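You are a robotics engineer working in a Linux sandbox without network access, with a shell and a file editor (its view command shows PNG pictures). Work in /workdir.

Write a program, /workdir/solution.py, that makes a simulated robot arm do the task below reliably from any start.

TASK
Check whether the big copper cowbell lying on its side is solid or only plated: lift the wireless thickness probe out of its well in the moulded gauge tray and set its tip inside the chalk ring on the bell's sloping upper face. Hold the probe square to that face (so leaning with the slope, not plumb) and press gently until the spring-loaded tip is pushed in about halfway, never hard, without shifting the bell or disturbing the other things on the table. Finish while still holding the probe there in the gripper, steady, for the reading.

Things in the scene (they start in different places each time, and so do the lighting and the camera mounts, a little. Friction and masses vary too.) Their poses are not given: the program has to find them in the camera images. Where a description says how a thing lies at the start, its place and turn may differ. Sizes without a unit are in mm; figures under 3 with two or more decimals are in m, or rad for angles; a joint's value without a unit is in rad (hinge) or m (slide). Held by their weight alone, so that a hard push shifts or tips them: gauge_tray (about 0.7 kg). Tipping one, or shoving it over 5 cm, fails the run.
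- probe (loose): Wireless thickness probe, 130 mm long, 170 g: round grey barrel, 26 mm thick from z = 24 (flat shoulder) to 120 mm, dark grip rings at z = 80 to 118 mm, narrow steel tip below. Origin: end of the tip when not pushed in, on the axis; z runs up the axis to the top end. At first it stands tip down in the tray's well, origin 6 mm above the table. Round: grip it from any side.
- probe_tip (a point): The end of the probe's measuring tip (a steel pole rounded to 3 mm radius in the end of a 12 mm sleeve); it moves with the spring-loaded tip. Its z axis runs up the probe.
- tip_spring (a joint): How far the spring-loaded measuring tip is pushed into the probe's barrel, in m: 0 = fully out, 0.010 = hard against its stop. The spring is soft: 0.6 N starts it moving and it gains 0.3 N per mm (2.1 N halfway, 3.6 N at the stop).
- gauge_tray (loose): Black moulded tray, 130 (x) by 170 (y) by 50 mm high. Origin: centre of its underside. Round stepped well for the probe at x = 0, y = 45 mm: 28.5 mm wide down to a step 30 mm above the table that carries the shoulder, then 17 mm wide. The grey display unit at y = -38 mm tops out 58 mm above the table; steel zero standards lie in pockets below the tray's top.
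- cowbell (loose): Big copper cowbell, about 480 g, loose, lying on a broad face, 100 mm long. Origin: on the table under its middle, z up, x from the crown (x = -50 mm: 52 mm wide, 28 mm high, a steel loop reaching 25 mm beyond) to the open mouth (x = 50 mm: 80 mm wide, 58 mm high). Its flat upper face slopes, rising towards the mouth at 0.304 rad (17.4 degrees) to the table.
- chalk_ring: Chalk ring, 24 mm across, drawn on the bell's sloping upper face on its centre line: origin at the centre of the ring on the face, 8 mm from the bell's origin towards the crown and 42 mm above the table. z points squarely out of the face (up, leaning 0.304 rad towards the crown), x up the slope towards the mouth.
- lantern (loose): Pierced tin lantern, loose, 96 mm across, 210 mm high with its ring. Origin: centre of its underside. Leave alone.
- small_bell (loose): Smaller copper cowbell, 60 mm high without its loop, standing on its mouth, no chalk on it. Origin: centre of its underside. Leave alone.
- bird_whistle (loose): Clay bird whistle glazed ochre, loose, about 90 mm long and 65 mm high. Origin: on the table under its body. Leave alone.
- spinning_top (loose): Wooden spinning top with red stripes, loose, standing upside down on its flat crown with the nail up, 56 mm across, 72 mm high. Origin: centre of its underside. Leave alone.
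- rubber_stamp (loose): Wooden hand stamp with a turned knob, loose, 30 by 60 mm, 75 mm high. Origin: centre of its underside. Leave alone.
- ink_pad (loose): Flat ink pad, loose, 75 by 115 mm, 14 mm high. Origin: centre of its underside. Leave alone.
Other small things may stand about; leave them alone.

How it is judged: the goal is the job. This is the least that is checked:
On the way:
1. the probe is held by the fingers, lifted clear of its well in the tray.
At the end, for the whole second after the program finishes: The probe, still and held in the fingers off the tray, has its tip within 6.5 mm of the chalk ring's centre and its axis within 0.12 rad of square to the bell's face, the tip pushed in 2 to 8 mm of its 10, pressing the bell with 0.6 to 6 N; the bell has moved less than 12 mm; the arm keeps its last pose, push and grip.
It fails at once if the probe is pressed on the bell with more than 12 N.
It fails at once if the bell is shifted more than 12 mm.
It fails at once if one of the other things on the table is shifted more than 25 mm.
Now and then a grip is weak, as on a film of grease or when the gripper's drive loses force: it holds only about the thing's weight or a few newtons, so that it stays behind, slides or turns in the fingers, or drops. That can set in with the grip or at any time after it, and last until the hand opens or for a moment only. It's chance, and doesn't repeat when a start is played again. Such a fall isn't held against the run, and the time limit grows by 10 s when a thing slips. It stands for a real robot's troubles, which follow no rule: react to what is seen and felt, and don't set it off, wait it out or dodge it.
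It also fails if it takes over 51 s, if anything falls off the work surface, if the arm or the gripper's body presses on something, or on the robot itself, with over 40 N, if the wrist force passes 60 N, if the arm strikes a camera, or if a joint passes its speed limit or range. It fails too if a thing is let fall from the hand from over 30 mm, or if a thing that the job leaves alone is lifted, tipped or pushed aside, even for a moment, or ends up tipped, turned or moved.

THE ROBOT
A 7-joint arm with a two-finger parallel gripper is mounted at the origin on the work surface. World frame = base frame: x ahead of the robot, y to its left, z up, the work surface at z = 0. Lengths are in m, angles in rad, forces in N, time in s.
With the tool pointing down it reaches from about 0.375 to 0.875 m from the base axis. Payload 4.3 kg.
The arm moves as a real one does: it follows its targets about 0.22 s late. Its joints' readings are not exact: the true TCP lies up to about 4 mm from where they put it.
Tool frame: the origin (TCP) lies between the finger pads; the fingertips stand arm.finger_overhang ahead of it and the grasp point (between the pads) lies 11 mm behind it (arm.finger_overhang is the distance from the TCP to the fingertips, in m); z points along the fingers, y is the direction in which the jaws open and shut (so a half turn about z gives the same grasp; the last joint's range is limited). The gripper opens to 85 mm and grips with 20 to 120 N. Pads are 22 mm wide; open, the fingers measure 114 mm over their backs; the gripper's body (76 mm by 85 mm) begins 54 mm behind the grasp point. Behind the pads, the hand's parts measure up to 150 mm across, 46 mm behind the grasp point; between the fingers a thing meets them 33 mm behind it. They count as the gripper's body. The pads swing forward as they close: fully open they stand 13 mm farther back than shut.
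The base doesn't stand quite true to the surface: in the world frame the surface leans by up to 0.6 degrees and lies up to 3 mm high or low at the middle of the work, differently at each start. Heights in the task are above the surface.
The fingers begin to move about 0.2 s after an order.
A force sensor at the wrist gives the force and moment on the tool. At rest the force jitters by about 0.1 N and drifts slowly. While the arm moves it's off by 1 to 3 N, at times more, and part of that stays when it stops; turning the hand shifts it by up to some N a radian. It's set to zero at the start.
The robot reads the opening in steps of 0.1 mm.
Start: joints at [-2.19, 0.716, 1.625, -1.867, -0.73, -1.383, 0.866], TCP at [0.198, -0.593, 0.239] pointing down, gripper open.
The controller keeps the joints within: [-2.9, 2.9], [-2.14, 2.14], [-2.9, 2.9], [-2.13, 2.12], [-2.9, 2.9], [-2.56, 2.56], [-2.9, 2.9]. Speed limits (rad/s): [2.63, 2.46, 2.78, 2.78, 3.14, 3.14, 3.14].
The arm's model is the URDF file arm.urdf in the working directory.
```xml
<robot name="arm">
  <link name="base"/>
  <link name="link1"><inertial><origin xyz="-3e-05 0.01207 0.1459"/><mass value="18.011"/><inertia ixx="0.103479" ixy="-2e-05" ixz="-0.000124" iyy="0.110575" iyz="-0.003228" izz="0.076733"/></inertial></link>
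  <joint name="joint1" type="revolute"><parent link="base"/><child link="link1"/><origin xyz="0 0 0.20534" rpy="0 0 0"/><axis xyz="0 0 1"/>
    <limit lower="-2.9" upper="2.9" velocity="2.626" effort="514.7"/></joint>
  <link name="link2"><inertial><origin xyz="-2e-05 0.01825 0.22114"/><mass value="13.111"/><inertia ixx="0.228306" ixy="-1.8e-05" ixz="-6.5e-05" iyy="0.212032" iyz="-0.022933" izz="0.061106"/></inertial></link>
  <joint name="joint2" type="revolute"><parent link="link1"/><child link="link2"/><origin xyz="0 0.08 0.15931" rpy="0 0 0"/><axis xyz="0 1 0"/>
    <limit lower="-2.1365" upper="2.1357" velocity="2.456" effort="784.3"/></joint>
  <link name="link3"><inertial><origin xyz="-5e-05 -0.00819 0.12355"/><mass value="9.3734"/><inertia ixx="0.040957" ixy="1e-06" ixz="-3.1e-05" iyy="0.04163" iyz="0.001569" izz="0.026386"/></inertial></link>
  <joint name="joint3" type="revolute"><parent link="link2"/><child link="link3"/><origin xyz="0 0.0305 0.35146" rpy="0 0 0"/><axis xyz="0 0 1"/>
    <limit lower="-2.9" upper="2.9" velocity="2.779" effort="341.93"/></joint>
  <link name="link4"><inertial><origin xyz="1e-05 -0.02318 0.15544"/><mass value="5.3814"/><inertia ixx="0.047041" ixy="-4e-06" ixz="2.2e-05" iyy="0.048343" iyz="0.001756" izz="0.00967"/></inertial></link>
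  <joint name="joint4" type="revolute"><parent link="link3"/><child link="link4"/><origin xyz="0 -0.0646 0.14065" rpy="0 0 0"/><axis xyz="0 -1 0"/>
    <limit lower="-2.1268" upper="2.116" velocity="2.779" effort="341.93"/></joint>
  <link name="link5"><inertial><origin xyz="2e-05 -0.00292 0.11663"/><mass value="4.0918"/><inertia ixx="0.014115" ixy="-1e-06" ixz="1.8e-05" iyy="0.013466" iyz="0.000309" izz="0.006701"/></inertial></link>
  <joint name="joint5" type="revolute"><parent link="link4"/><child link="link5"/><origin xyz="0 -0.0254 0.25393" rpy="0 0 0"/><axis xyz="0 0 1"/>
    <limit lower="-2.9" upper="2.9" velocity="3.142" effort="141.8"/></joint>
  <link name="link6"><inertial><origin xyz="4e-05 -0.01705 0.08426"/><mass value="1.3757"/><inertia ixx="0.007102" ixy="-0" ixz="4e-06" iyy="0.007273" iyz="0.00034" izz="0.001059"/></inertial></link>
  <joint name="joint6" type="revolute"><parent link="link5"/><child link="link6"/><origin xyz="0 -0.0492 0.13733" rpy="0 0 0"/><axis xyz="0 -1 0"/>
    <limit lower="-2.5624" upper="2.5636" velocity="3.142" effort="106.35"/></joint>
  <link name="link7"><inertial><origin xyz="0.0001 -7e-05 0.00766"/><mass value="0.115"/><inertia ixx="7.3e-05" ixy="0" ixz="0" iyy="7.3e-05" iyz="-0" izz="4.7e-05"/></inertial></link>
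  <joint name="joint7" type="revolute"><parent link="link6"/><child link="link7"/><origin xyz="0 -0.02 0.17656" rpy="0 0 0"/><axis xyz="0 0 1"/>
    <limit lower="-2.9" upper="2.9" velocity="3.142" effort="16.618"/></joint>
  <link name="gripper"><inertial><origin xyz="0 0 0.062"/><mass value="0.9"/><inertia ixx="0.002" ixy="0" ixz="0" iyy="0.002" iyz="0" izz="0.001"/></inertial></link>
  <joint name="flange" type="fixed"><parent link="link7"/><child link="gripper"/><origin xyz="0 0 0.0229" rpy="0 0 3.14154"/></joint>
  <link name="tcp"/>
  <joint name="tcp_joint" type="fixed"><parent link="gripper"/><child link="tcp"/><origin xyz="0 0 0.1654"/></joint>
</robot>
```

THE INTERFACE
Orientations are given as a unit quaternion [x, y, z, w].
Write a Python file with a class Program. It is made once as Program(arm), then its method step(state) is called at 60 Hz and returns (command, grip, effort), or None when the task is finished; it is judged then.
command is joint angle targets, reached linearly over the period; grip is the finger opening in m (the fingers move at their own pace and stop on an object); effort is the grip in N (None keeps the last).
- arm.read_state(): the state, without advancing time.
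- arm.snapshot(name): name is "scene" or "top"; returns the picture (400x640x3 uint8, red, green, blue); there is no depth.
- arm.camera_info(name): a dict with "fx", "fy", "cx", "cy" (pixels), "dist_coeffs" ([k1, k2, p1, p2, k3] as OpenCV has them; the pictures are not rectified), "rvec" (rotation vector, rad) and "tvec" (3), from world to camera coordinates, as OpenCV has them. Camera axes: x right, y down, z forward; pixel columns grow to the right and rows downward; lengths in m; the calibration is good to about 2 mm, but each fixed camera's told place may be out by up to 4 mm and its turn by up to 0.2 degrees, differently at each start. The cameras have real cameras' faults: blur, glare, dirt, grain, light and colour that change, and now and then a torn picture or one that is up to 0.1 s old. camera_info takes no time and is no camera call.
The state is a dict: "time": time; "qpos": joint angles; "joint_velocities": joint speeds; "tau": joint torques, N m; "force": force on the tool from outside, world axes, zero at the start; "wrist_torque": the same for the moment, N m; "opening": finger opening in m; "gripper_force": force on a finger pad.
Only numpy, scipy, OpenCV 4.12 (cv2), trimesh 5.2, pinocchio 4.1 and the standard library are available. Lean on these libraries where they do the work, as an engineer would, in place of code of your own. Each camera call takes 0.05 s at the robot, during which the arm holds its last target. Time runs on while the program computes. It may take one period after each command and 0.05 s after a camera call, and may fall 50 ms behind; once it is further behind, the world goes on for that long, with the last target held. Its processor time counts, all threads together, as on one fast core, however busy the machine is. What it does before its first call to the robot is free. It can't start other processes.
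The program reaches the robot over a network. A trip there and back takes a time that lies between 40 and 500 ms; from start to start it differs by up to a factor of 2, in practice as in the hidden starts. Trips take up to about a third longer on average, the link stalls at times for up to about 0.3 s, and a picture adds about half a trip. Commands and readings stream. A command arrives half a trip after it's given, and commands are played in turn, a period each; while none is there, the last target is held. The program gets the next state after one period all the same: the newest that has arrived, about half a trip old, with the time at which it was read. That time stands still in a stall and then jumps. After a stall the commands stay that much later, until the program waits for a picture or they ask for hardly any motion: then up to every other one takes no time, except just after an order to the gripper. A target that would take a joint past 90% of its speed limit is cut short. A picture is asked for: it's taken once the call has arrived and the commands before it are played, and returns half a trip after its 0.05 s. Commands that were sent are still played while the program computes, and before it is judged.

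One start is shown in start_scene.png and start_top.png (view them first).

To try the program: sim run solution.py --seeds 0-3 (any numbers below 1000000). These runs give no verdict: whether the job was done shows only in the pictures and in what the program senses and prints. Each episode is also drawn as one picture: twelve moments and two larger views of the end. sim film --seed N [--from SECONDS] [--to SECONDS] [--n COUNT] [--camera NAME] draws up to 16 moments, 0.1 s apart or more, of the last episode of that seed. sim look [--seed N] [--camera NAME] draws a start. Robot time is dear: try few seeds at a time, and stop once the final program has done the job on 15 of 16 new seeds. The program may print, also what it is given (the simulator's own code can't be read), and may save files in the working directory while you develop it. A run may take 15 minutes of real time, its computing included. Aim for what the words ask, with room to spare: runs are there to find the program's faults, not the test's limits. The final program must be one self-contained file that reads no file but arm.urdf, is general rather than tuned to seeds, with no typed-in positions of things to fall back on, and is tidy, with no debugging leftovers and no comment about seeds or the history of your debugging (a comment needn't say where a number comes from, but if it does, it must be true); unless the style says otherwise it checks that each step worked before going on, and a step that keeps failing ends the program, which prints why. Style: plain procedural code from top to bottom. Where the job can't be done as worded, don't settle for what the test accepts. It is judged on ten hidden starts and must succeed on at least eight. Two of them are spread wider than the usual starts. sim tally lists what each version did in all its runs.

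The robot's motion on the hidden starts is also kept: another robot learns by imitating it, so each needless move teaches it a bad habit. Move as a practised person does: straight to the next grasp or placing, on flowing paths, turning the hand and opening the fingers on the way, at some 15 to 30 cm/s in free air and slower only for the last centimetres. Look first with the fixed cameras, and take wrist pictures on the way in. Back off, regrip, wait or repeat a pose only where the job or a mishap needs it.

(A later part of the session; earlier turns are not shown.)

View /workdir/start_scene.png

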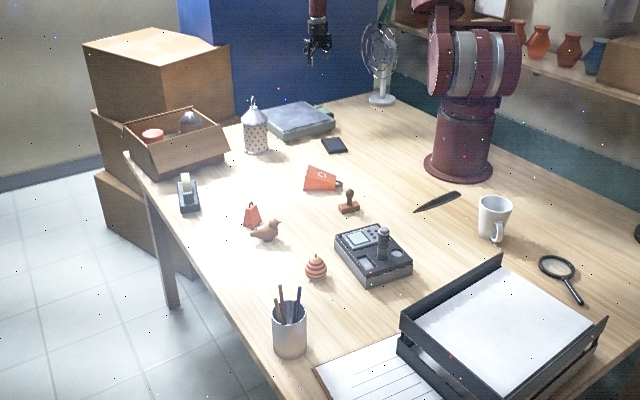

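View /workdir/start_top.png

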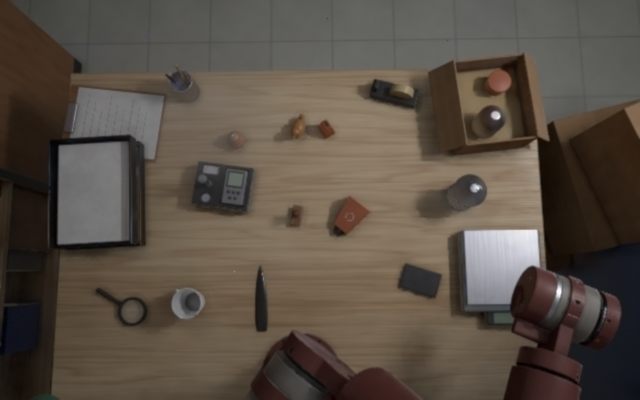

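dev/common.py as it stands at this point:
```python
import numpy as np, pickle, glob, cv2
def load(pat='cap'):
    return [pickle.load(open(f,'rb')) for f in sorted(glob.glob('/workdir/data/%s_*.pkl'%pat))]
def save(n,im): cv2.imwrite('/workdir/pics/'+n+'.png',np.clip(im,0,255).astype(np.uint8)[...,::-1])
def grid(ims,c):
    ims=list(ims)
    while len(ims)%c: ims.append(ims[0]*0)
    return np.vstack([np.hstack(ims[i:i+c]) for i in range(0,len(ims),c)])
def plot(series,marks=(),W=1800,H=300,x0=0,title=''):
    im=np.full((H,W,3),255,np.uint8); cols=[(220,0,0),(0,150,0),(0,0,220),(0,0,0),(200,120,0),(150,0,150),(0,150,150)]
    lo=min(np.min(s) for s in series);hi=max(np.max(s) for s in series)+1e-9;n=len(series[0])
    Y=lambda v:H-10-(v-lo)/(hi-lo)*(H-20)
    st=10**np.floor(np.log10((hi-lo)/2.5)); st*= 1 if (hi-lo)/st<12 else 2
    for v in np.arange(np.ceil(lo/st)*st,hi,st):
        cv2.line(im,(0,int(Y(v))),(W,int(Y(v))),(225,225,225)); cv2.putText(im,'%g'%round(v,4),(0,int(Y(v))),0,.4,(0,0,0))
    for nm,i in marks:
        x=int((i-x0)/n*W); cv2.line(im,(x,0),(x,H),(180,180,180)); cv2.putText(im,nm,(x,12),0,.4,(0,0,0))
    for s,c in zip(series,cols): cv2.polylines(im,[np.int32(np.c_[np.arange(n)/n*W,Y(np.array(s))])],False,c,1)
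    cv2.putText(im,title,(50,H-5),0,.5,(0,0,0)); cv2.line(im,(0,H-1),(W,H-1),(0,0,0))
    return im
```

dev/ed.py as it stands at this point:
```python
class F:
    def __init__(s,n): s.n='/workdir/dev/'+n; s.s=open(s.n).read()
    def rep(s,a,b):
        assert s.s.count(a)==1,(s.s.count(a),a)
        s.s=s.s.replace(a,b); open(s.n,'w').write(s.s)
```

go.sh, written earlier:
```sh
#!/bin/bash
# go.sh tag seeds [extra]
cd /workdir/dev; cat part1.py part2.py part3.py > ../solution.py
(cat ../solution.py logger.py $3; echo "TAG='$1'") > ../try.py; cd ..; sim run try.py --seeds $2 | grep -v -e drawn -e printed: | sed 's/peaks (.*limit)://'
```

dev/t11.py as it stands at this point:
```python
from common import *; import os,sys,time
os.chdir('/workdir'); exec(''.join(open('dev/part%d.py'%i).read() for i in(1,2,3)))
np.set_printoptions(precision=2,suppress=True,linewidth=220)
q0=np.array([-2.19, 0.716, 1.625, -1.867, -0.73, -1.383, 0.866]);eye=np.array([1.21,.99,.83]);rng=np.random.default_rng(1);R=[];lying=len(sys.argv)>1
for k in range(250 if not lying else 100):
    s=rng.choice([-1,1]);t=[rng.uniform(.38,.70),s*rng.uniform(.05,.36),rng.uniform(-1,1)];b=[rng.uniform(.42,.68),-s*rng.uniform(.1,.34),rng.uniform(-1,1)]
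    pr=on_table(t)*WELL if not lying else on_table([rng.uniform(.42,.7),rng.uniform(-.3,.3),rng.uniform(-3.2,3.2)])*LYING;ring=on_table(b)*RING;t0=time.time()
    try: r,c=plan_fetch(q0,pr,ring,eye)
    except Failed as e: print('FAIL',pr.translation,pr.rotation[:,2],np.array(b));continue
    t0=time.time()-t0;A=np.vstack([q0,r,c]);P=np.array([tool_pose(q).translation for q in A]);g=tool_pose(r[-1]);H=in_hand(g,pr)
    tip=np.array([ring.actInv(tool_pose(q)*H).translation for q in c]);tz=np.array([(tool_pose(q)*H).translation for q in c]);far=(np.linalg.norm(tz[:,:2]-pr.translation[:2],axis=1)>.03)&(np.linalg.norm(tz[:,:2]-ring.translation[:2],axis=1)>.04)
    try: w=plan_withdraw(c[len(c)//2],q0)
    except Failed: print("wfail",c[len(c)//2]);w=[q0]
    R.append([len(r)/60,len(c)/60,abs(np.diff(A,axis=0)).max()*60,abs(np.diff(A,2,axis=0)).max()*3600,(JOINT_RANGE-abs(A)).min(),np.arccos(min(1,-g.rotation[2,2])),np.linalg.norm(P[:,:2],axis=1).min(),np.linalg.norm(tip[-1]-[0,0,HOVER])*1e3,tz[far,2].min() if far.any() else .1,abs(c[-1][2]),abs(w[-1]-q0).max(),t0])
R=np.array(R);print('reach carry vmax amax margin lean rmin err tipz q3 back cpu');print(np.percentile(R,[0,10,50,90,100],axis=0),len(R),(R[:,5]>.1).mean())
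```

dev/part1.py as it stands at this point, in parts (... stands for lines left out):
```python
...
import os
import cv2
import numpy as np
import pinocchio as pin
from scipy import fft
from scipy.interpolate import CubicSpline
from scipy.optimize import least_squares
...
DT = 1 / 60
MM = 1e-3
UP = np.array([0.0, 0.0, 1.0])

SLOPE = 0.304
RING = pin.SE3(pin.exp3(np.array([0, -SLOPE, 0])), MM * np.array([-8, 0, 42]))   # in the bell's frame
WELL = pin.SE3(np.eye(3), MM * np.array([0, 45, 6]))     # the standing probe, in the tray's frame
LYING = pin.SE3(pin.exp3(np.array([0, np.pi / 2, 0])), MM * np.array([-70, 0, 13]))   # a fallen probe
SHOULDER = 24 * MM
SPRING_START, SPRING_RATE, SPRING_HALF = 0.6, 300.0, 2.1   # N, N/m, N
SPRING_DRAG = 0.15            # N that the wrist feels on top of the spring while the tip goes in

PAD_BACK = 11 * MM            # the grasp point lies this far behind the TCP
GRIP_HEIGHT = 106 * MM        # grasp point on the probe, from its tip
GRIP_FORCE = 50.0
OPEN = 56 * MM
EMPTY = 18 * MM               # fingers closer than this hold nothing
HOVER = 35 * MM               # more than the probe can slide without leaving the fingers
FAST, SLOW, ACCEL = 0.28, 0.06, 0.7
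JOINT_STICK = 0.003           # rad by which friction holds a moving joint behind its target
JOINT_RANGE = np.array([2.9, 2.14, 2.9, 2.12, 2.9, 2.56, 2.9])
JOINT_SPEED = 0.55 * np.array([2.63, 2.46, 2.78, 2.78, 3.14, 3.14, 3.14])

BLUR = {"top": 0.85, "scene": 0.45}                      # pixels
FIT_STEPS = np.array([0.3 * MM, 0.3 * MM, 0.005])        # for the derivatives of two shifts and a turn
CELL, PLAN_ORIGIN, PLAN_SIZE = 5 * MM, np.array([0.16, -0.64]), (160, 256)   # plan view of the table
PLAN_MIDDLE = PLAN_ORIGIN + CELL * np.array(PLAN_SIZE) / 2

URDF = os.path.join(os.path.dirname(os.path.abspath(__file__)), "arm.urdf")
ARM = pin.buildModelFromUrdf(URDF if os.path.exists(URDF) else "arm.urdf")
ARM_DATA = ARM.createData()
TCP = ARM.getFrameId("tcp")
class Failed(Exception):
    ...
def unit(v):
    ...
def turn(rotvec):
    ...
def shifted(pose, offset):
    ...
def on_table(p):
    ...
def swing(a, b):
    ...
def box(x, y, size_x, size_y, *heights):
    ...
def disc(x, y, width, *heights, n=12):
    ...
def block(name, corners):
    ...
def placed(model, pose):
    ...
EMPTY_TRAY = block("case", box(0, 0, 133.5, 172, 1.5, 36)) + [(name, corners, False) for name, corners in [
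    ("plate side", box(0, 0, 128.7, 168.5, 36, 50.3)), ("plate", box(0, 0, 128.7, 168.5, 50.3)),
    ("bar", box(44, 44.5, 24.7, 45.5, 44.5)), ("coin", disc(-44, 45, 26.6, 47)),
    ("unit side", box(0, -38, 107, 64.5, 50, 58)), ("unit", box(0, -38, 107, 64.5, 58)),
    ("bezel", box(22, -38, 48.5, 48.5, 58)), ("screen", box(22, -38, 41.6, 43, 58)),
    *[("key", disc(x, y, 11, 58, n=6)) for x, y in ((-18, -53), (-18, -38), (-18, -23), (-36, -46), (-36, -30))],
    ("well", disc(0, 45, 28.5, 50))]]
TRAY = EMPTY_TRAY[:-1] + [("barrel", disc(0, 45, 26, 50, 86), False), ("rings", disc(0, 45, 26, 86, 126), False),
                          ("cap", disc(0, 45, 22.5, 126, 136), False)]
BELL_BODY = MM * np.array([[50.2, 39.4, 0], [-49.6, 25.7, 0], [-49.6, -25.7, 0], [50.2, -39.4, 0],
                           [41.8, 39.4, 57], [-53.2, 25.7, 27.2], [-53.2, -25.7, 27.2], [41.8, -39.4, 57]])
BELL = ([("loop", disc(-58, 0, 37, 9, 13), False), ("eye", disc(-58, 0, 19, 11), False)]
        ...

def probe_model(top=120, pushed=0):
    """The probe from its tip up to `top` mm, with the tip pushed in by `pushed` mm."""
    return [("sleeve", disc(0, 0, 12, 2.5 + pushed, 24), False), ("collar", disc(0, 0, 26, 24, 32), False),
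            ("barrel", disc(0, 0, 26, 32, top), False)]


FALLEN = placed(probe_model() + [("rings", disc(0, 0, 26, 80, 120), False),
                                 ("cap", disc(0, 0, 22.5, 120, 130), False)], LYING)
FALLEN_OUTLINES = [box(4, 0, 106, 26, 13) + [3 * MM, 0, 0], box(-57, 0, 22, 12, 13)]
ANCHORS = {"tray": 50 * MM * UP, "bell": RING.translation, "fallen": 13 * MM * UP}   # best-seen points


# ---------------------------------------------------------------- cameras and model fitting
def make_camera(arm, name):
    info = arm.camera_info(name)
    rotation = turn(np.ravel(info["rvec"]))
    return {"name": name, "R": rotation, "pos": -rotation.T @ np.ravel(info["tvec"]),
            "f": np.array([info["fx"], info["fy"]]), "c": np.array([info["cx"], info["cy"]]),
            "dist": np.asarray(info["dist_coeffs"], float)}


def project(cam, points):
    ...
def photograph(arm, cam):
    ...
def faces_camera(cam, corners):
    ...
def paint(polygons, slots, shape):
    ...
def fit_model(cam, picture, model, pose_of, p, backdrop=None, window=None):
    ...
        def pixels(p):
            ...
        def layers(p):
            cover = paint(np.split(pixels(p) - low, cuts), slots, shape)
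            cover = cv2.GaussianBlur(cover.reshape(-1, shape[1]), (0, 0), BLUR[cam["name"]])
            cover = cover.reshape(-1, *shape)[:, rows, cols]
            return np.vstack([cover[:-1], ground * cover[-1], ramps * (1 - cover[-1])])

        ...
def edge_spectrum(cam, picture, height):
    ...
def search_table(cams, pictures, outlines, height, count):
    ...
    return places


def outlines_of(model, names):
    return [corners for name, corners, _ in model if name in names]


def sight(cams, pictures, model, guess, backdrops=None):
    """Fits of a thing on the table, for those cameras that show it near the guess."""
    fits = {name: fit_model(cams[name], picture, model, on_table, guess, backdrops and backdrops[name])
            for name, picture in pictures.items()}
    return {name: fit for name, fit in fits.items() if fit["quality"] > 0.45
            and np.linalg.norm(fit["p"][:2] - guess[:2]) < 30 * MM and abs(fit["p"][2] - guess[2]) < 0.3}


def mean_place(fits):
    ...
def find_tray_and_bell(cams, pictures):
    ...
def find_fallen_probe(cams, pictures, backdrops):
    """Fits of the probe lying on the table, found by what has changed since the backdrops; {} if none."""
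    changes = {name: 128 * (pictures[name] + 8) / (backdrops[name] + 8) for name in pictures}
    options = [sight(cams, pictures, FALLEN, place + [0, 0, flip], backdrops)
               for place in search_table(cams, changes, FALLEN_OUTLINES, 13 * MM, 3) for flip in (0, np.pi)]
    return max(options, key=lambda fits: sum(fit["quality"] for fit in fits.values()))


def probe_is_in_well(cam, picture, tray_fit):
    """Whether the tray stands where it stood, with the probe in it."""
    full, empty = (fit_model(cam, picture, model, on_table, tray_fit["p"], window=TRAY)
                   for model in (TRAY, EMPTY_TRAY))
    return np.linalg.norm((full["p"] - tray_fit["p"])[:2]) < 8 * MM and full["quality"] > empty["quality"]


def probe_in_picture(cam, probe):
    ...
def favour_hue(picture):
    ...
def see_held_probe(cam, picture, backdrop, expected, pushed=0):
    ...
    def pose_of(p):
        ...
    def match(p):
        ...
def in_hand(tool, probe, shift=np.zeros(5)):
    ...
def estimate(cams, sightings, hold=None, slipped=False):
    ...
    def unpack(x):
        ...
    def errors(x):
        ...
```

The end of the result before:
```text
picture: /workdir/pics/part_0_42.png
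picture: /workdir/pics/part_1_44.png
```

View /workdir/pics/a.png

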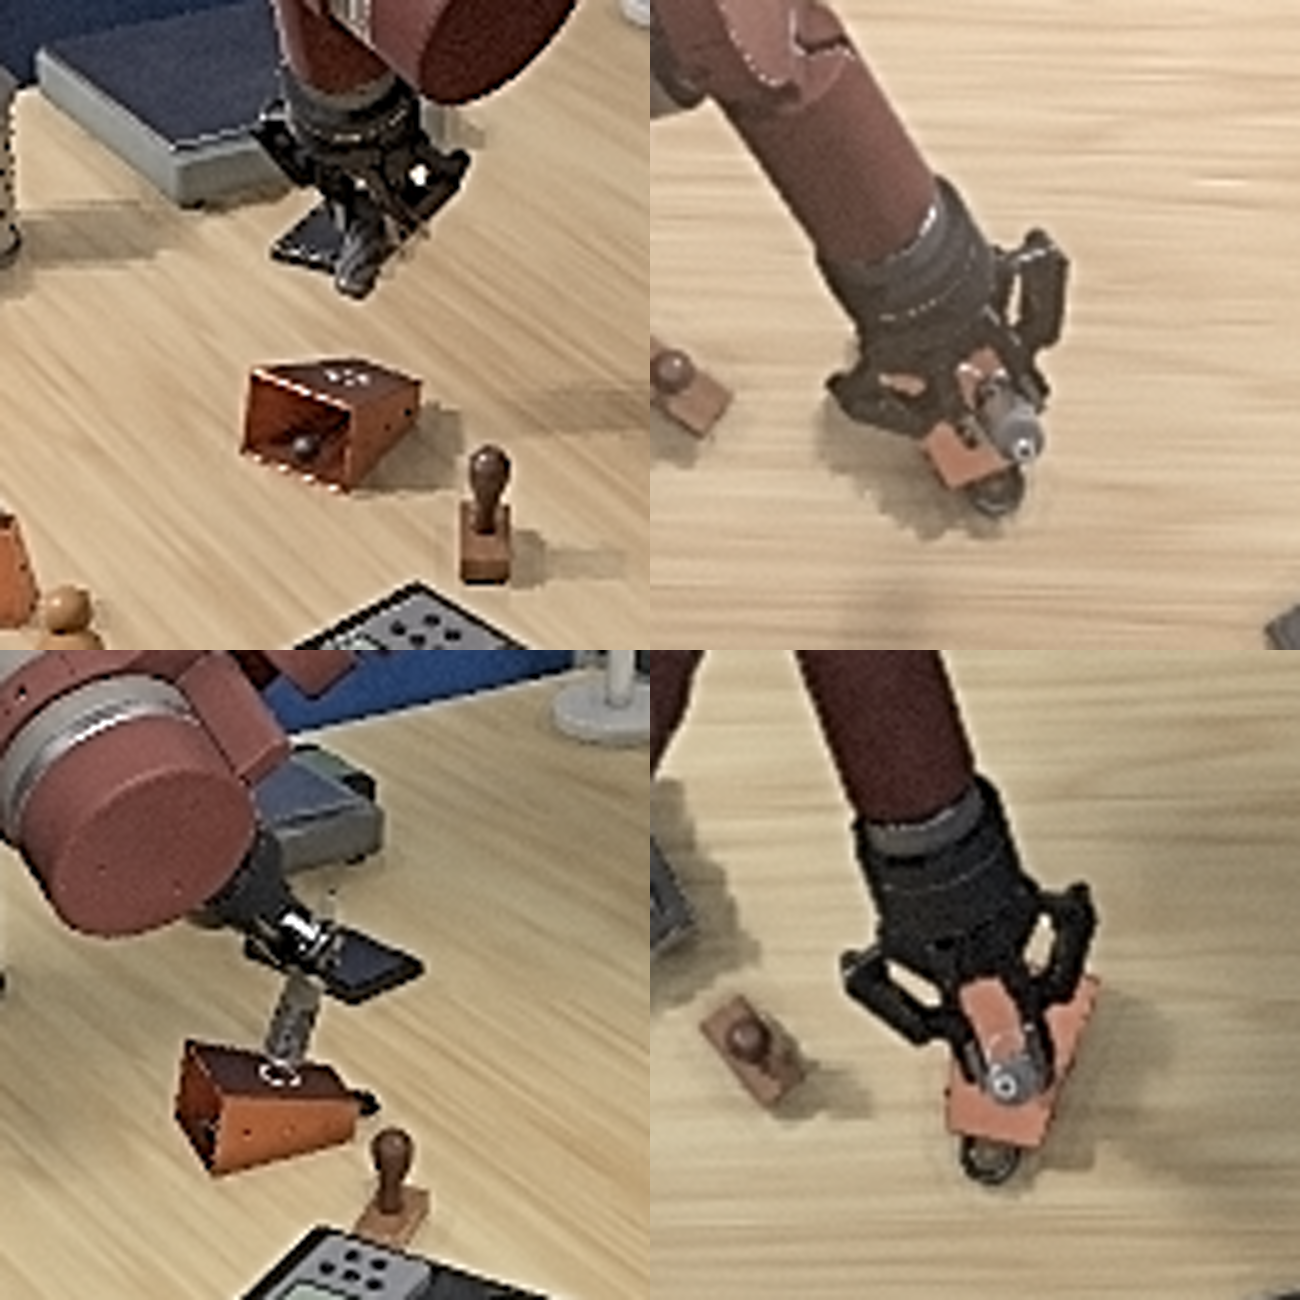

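```bash
cd /workdir/dev; cat > m3.py <<'E'
MODE='drop';AT=int(np.random.default_rng().integers(55,105))
_fpa=find_probe_again
def find_probe_again(job,q):
    yield from _fpa(job,q)
    raise Failed('dev stop')
E
./go.sh s3 42-49 "sab.py m3.py"; cat > t12.py <<'E'
from common import *; import os,sys,time
os.chdir('/workdir'); exec(''.join(open('dev/part%d.py'%i).read() for i in(1,2,3)))
np.set_printoptions(precision=2,suppress=True,linewidth=220)
class A:
    def __init__(s,d): s.d=d
    def camera_info(s,n): return s.d['info'][n]
C=[]
for L in load('s2')+load('s3'):
    cams={k:make_camera(A(L),k) for k in('top','scene')};P=[(n,p.astype(np.float32)) for n,_,p in L['pics']];B=dict(P[:2]);i=max(i for i,p in enumerate(P) if p[0]=='top');pics=dict(P[i:i+2])
    t=time.time();f=find_fallen_probe(cams,pics,B);t=time.time()-t
    print({k:(v['p']*[1e3,1e3,1],round(float(v['quality']),2)) for k,v in f.items()},round(t,2))
    if not f:
        C+=[cv2.resize(pics['top'][50:350,150:450],(300,300)),cv2.resize(pics['scene'][50:350,180:480],(300,300))];continue
    for k in cams:
        p=f[k]['p'] if k in f else mean_place(f);u,v=project(cams[k],on_table(p)*ANCHORS['fallen']).astype(int);im=cv2.resize(pics[k][v-30:v+30,u-30:u+30],None,fx=5,fy=5,interpolation=cv2.INTER_CUBIC)
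        for _,c,_ in placed(FALLEN[:3],on_table(p)): cv2.polylines(im,[cv2.convexHull(np.int32((project(cams[k],c)-[u-30,v-30]+.5)*5))],True,(0,255,0))
        C.append(im)
save('c',grid(C,6))
E
OMP_NUM_THREADS=1 python t12.py
```

View /workdir/pics/c.png

```text
seed 42: ran (17.45 s, 1.99 s of it while the program computed)
   {'wrist_N': 17.42, 'joint_speed': 0.55}
    the probe is not in the hand: looking for it
    stopped: the probe is neither in its well nor lying still on the table
    93202439.pkl
seed 43: ran (14.91 s, 0.73 s of it while the program computed)
   {'wrist_N': 18.74, 'joint_speed': 0.55}
    the probe is not in the hand: looking for it
    stopped: dev stop
    40443125.pkl
seed 44: ran (15.67 s, 0.92 s of it while the program computed)
   {'wrist_N': 15.86, 'joint_speed': 0.55}
    the probe is not in the hand: looking for it
    stopped: dev stop
    75475024.pkl
seed 45: ran (15.23 s, 0.94 s of it while the program computed)
   {'wrist_N': 24.03, 'joint_speed': 0.55}
    the probe is not in the hand: looking for it
    stopped: dev stop
    04000071.pkl
seed 46: ran (14.92 s, 1.05 s of it while the program computed)
   {'wrist_N': 18.79, 'joint_speed': 0.49}
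    the probe is not in the hand: looking for it
    stopped: dev stop
    90046070.pkl
seed 47: ran (15.95 s, 0.69 s of it while the program computed)
   {'wrist_N': 8.68, 'joint_speed': 0.55}
    the probe is not in the hand: looking for it
    stopped: dev stop
    14103955.pkl
seed 48: ran (16.17 s, 0.61 s of it while the program computed)
   {'wrist_N': 21.64, 'joint_speed': 0.54}
    the probe is not in the hand: looking for it
    stopped: dev stop
    22225942.pkl
seed 49: ran (15.59 s, 0.91 s of it while the program computed)
   {'wrist_N': 17.52, 'joint_speed': 0.49}
    the probe is not in the hand: looking for it
    stopped: dev stop
    20801089.pkl
8 run
{'top': (array([458.42, -83.14,   3.98]), 0.69)} 1.02
{'top': (array([611.48,  10.61,   4.21]), 0.69), 'scene': (array([603.58,  12.36,   4.23]), 0.57)} 0.88
{'top': (array([443.65,  22.98,   7.35]), 0.78), 'scene': (array([437.28,  28.18,   7.36]), 0.55)} 1.05
{'top': (array([ 439.86, -130.34,    5.58]), 0.77), 'scene': (array([ 441.13, -127.93,    5.56]), 0.81)} 1.07
{'top': (array([353.51,  56.36,   4.17]), 0.76), 'scene': (array([356.27,  53.16,   4.16]), 0.72)} 1.06
{'top': (array([390.04, 312.35,   0.22]), 0.72), 'scene': (array([398.67, 306.49,   0.17]), 0.79)} 1.04
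{'top': (array([ 400.13, -236.16,    8.13]), 0.83), 'scene': (array([ 397.12, -224.64,    8.15]), 0.71)} 1.17
{'top': (array([449.29, -29.55,   1.4 ]), 0.72), 'scene': (array([447.87, -34.05,   1.4 ]), 0.73)} 0.91
{'top': (array([244.45,  23.77,   1.52]), 0.83), 'scene': (array([258.3 ,  29.01,   1.49]), 0.56)} 1.25
{'top': (array([ 734.31, -128.16,    5.1 ]), 0.87)} 1.1
```

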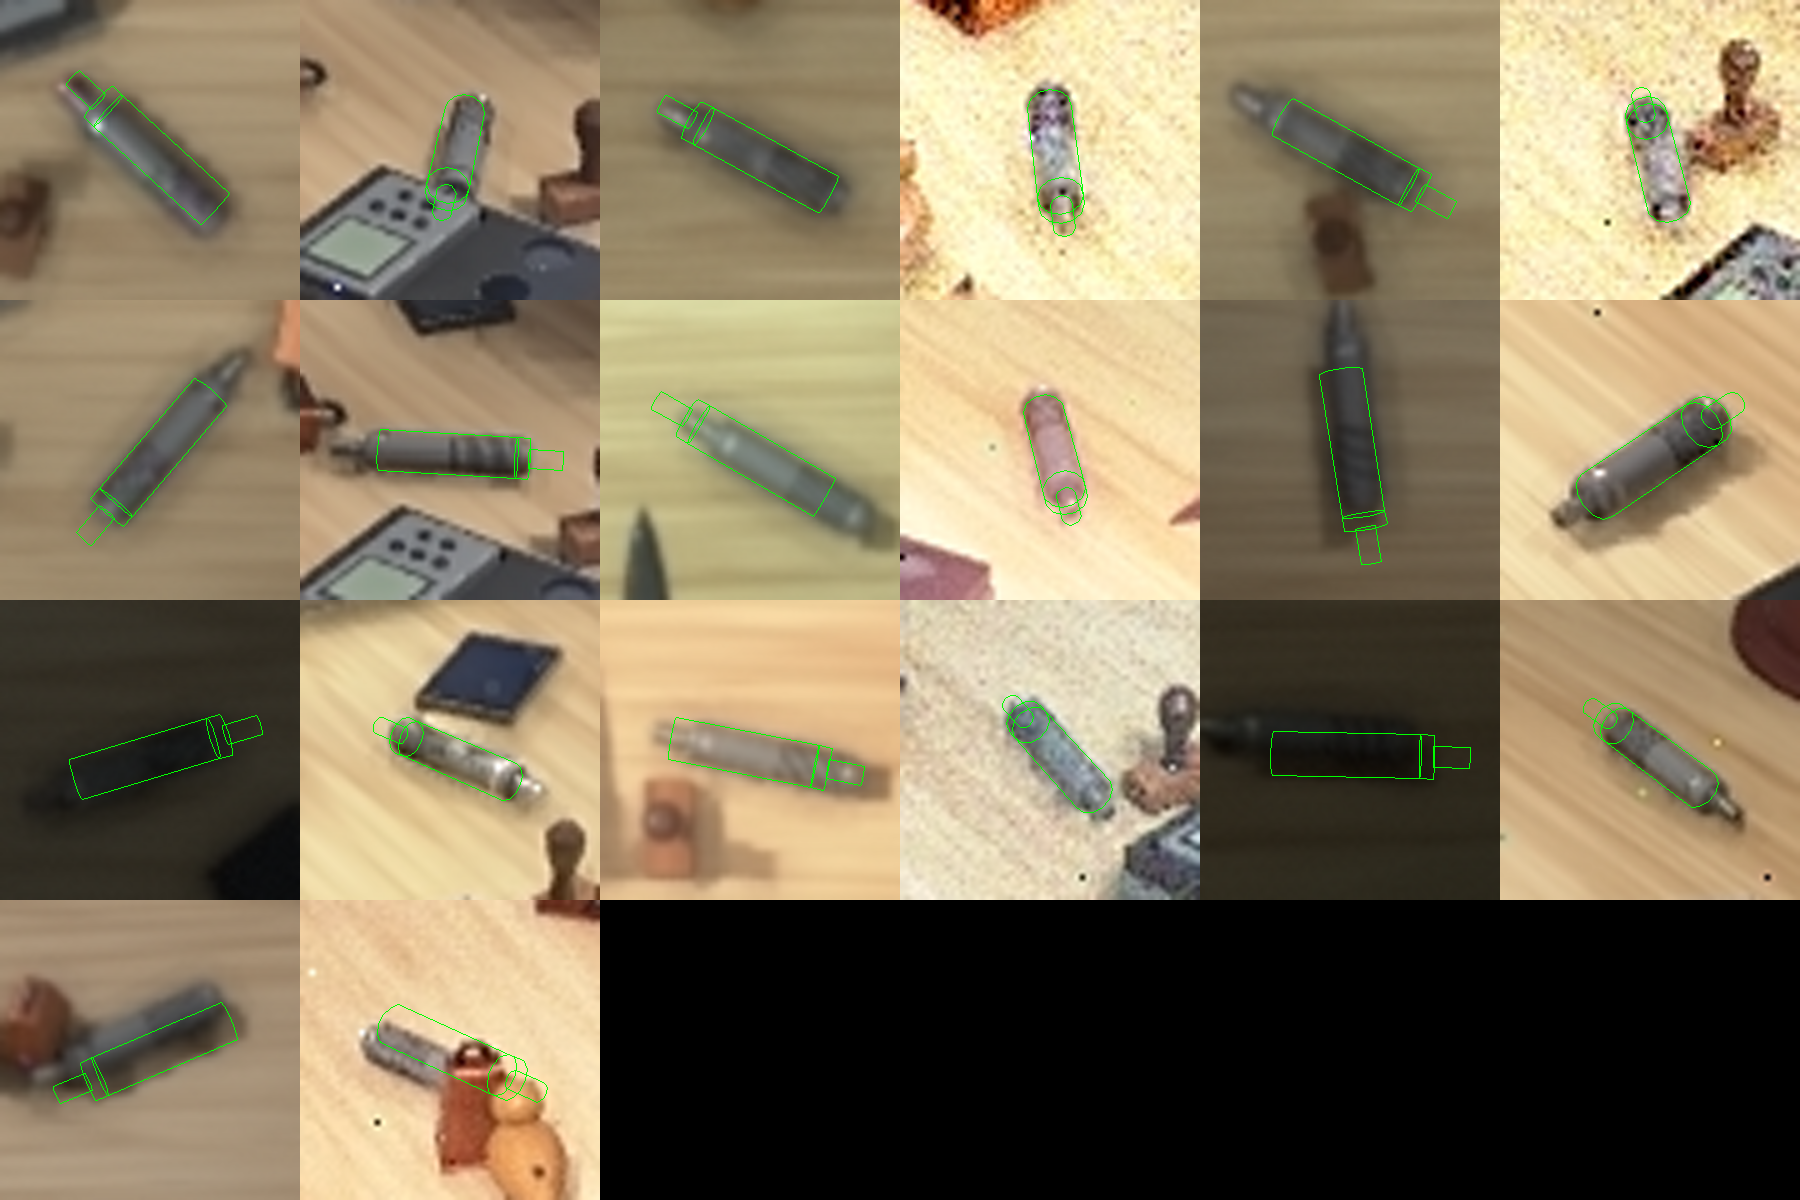

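```bash
cd /workdir/dev; cat > t13.py <<'E'
exec(open('t12.py').read().split('C=[]')[0]);C=[]
for L in load('s2')+load('s3'):
    cams={k:make_camera(A(L),k) for k in('top','scene')};P=[(n,p.astype(np.float32)) for n,_,p in L['pics']];B=dict(P[:2]);i=max(i for i,p in enumerate(P) if p[0]=='top');pics=dict(P[i:i+2])
    f=find_fallen_probe(cams,pics,B);p=mean_place(f)
    for k in cams:
        u,v=project(cams[k],on_table(p)*ANCHORS['fallen']).astype(int);d=np.log((pics[k]+8)/(B[k]+8))[v-36:v+36,u-36:u+36];d-=np.median(d,(0,1))
        for x in(d[...,2]-d[...,0],d[...,1]/2): C.append(cv2.resize(np.dstack([128+x*300]*3),None,fx=3,fy=3,interpolation=cv2.INTER_CUBIC))
save('c',grid(C,8))
E
OMP_NUM_THREADS=1 python t13.py
```

View /workdir/pics/c.png

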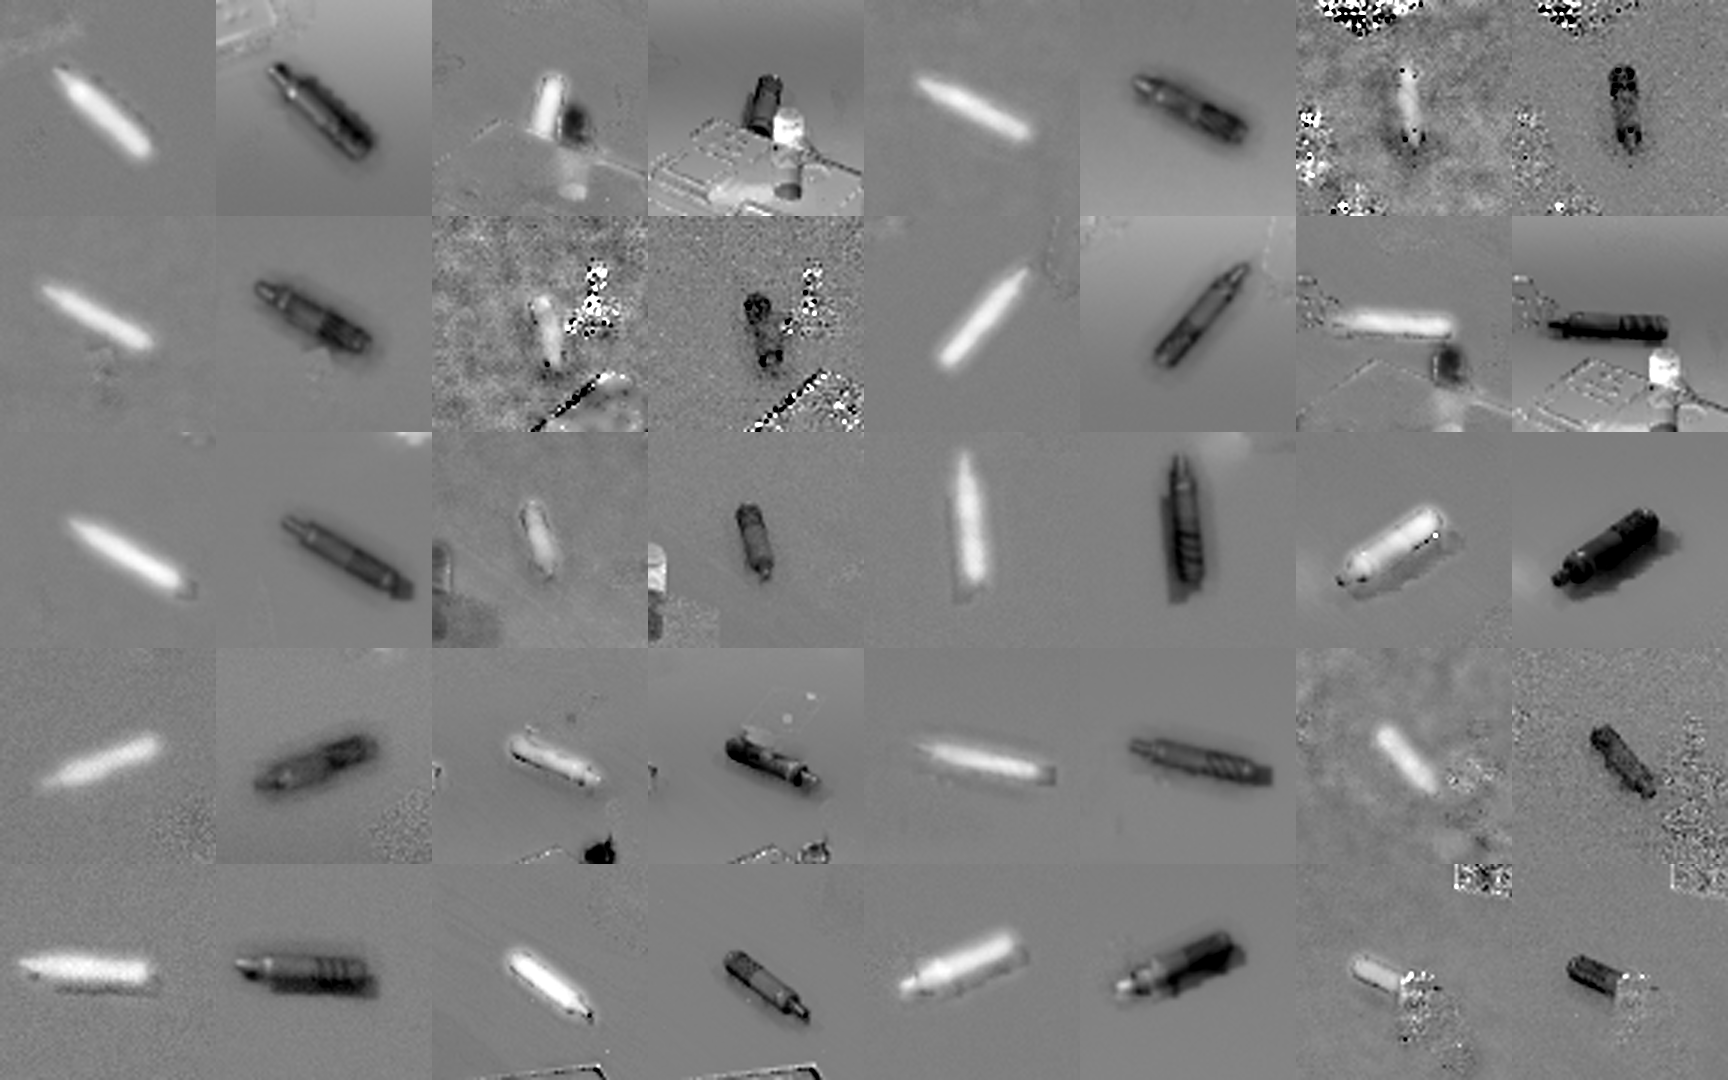

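```bash
cd /workdir/dev; python - <<'E'
from ed import F
a=F('part1.py')
a.rep('BLUR[cam["name"]]','cam["blur"]')
a.rep('''            "dist": np.asarray(info["dist_coeffs"], float)}''','''            "dist": np.asarray(info["dist_coeffs"], float), "blur": BLUR[name]}''')
a.rep('''"scene": 0.45}                      # pixels
''','''"scene": 0.45}                      # pixels
HUE_BLUR = 1.5                                           # the cameras blur hue more than brightness
''')
s=a.s;i=s.index('FALLEN = placed');j=s.index('FALLEN_OUTLINES =')
a.rep(s[i:j],'''FALLEN = placed([("grey", corners, False) for corners in
                 (disc(0, 0, 12, 2.5, 24), disc(0, 0, 26, 24, 120), disc(0, 0, 22.5, 120, 130))], LYING)
FALLEN_WINDOW = [("grey", box(0, 0, 170, 26, 4, 22), False)]
''')
a.rep('MM * np.array([-70, 0, 13])','MM * np.array([-73, 0, 13])')
a.rep('box(4, 0, 106, 26, 13) + [3 * MM, 0, 0], box(-57, 0, 22, 12, 13)','box(0, 0, 110, 26, 13)')
a.rep('def sight(cams, pictures, model, guess, backdrops=None):','def sight(cams, pictures, model, guess, window=None):')
a.rep('backdrops and backdrops[name])','window=window)')
s=a.s;i=s.index('    changes = {name: 128');j=s.index('def probe_is_in_well')
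a.rep(s[i:j],'''    greyer = {}        # grey on wood makes a pixel less red and more blue, which a shadow does not
    for name, picture in pictures.items():
        change = np.log((picture + 24) / (backdrops[name] + 24))
        hue = change[..., 2] - change[..., 0]
        greyer[name] = np.dstack([np.clip(100 + 300 * (hue - np.median(hue)), 85, 400)] * 3)
    cams = {name: {**cam, "blur": HUE_BLUR} for name, cam in cams.items()}
    options = [sight(cams, greyer, FALLEN, place + [0, 0, flip], FALLEN_WINDOW)
               for place in search_table(cams, greyer, FALLEN_OUTLINES, 13 * MM, 2) for flip in (0, np.pi)]
    return max(options, key=lambda fits: sum(-np.log(1 - fit["quality"]) for fit in fits.values()))


''')
E
sed -i 's/^C=\[\]/_s=sight\ndef sight(*a): r=_s(*a);print("     ",a[3],{k:round(float(v["quality"]),3) for k,v in r.items()});return r\nC=[]/' t12.py; OMP_NUM_THREADS=1 python t12.py
```

View /workdir/pics/c.png

```text
      [ 0.45 -0.08  0.87] {'top': 0.891, 'scene': 0.727}
      [ 0.45 -0.08  4.01] {'top': 0.906, 'scene': 0.766}
      [ 0.45 -0.08  4.01] {'top': 0.906, 'scene': 0.766}
      [ 0.45 -0.08  7.16] {'top': 0.891, 'scene': 0.727}
{'top': (array([448.55, -79.97,   3.98]), 0.91), 'scene': (array([454.8 , -71.97,   4.  ]), 0.77)} 0.76
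      [0.6  0.01 1.05] {'top': 0.866, 'scene': 0.488}
      [0.6  0.01 4.19] {'top': 0.915}
      [0.6  0.01 4.19] {'top': 0.915}
      [0.6  0.01 7.33] {'top': 0.866, 'scene': 0.488}
{'top': (array([606.62,  10.34,   1.08]), 0.87), 'scene': (array([608.27,   7.74,   1.03]), 0.49)} 0.63
      [0.45 0.04 1.05] {'top': 0.884}
      [0.45 0.04 4.19] {'top': 0.912}
      [0.45 0.04 4.19] {'top': 0.912}
      [0.45 0.04 7.33] {'top': 0.884}
{'top': (array([445.38,  38.25,   4.2 ]), 0.91)} 0.58
      [ 0.45 -0.14  2.44] {'top': 0.904, 'scene': 0.898}
      [ 0.45 -0.14  5.59] {'top': 0.872, 'scene': 0.866}
      [ 0.45 -0.14  5.59] {'top': 0.872, 'scene': 0.866}
      [ 0.45 -0.14  8.73] {'top': 0.904, 'scene': 0.898}
{'top': (array([ 442.49, -137.17,    2.46]), 0.9), 'scene': (array([ 452.47, -130.57,    2.4 ]), 0.9)} 0.68
      [0.34 0.04 1.05] {'top': 0.881, 'scene': 0.493}
      [0.34 0.04 4.19] {'top': 0.925}
      [0.34 0.04 4.19] {'top': 0.925}
      [0.34 0.04 7.33] {'top': 0.881, 'scene': 0.493}
{'top': (array([341.76,  38.77,   1.03]), 0.88), 'scene': (array([335.04,  34.21,   1.  ]), 0.49)} 0.73
      [0.41 0.31 0.17] {'top': 0.795, 'scene': 0.776}
      [0.41 0.31 3.32] {'top': 0.847, 'scene': 0.764}
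      [0.41 0.31 3.32] {'top': 0.847, 'scene': 0.764}
      [0.41 0.31 6.46] {'top': 0.795, 'scene': 0.776}
{'top': (array([411.97, 313.99,   3.31]), 0.85), 'scene': (array([407.25, 311.73,   3.33]), 0.76)} 0.53
      [ 0.4  -0.23  1.92] {'top': 0.87, 'scene': 0.749}
      [ 0.4  -0.23  5.06] {'top': 0.891, 'scene': 0.778}
      [ 0.4  -0.23  5.06] {'top': 0.891, 'scene': 0.778}
      [ 0.4  -0.23  8.2 ] {'top': 0.87, 'scene': 0.749}
{'top': (array([ 391.54, -225.89,    5.05]), 0.89), 'scene': (array([ 398.37, -221.13,    5.06]), 0.78)} 0.7
      [ 0.45 -0.04  1.4 ] {'top': 0.831, 'scene': 0.851}
      [ 0.45 -0.04  4.54] {'top': 0.926, 'scene': 0.85}
      [ 0.45 -0.04  4.54] {'top': 0.926, 'scene': 0.85}
      [ 0.45 -0.04  7.68] {'top': 0.831, 'scene': 0.851}
{'top': (array([441.38, -36.87,   4.54]), 0.93), 'scene': (array([445.75, -31.3 ,   4.53]), 0.85)} 0.67
      [0.26 0.05 1.4 ] {'top': 0.911, 'scene': 0.849}
      [0.26 0.05 4.54] {'top': 0.966, 'scene': 0.847}
      [0.26 0.05 4.54] {'top': 0.966, 'scene': 0.847}
      [0.26 0.05 7.68] {'top': 0.911, 'scene': 0.849}
{'top': (array([258.02,  47.06,   4.62]), 0.97), 'scene': (array([262.66,  47.83,   4.61]), 0.85)} 0.68
      [ 0.75 -0.12  1.92] {'top': 0.855}
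      [ 0.75 -0.12  5.06] {'top': 0.895}
      [ 0.75 -0.12  5.06] {'top': 0.895}
      [ 0.75 -0.12  8.2 ] {'top': 0.855}
{'top': (array([ 747.75, -115.11,    5.09]), 0.9)} 0.78
```

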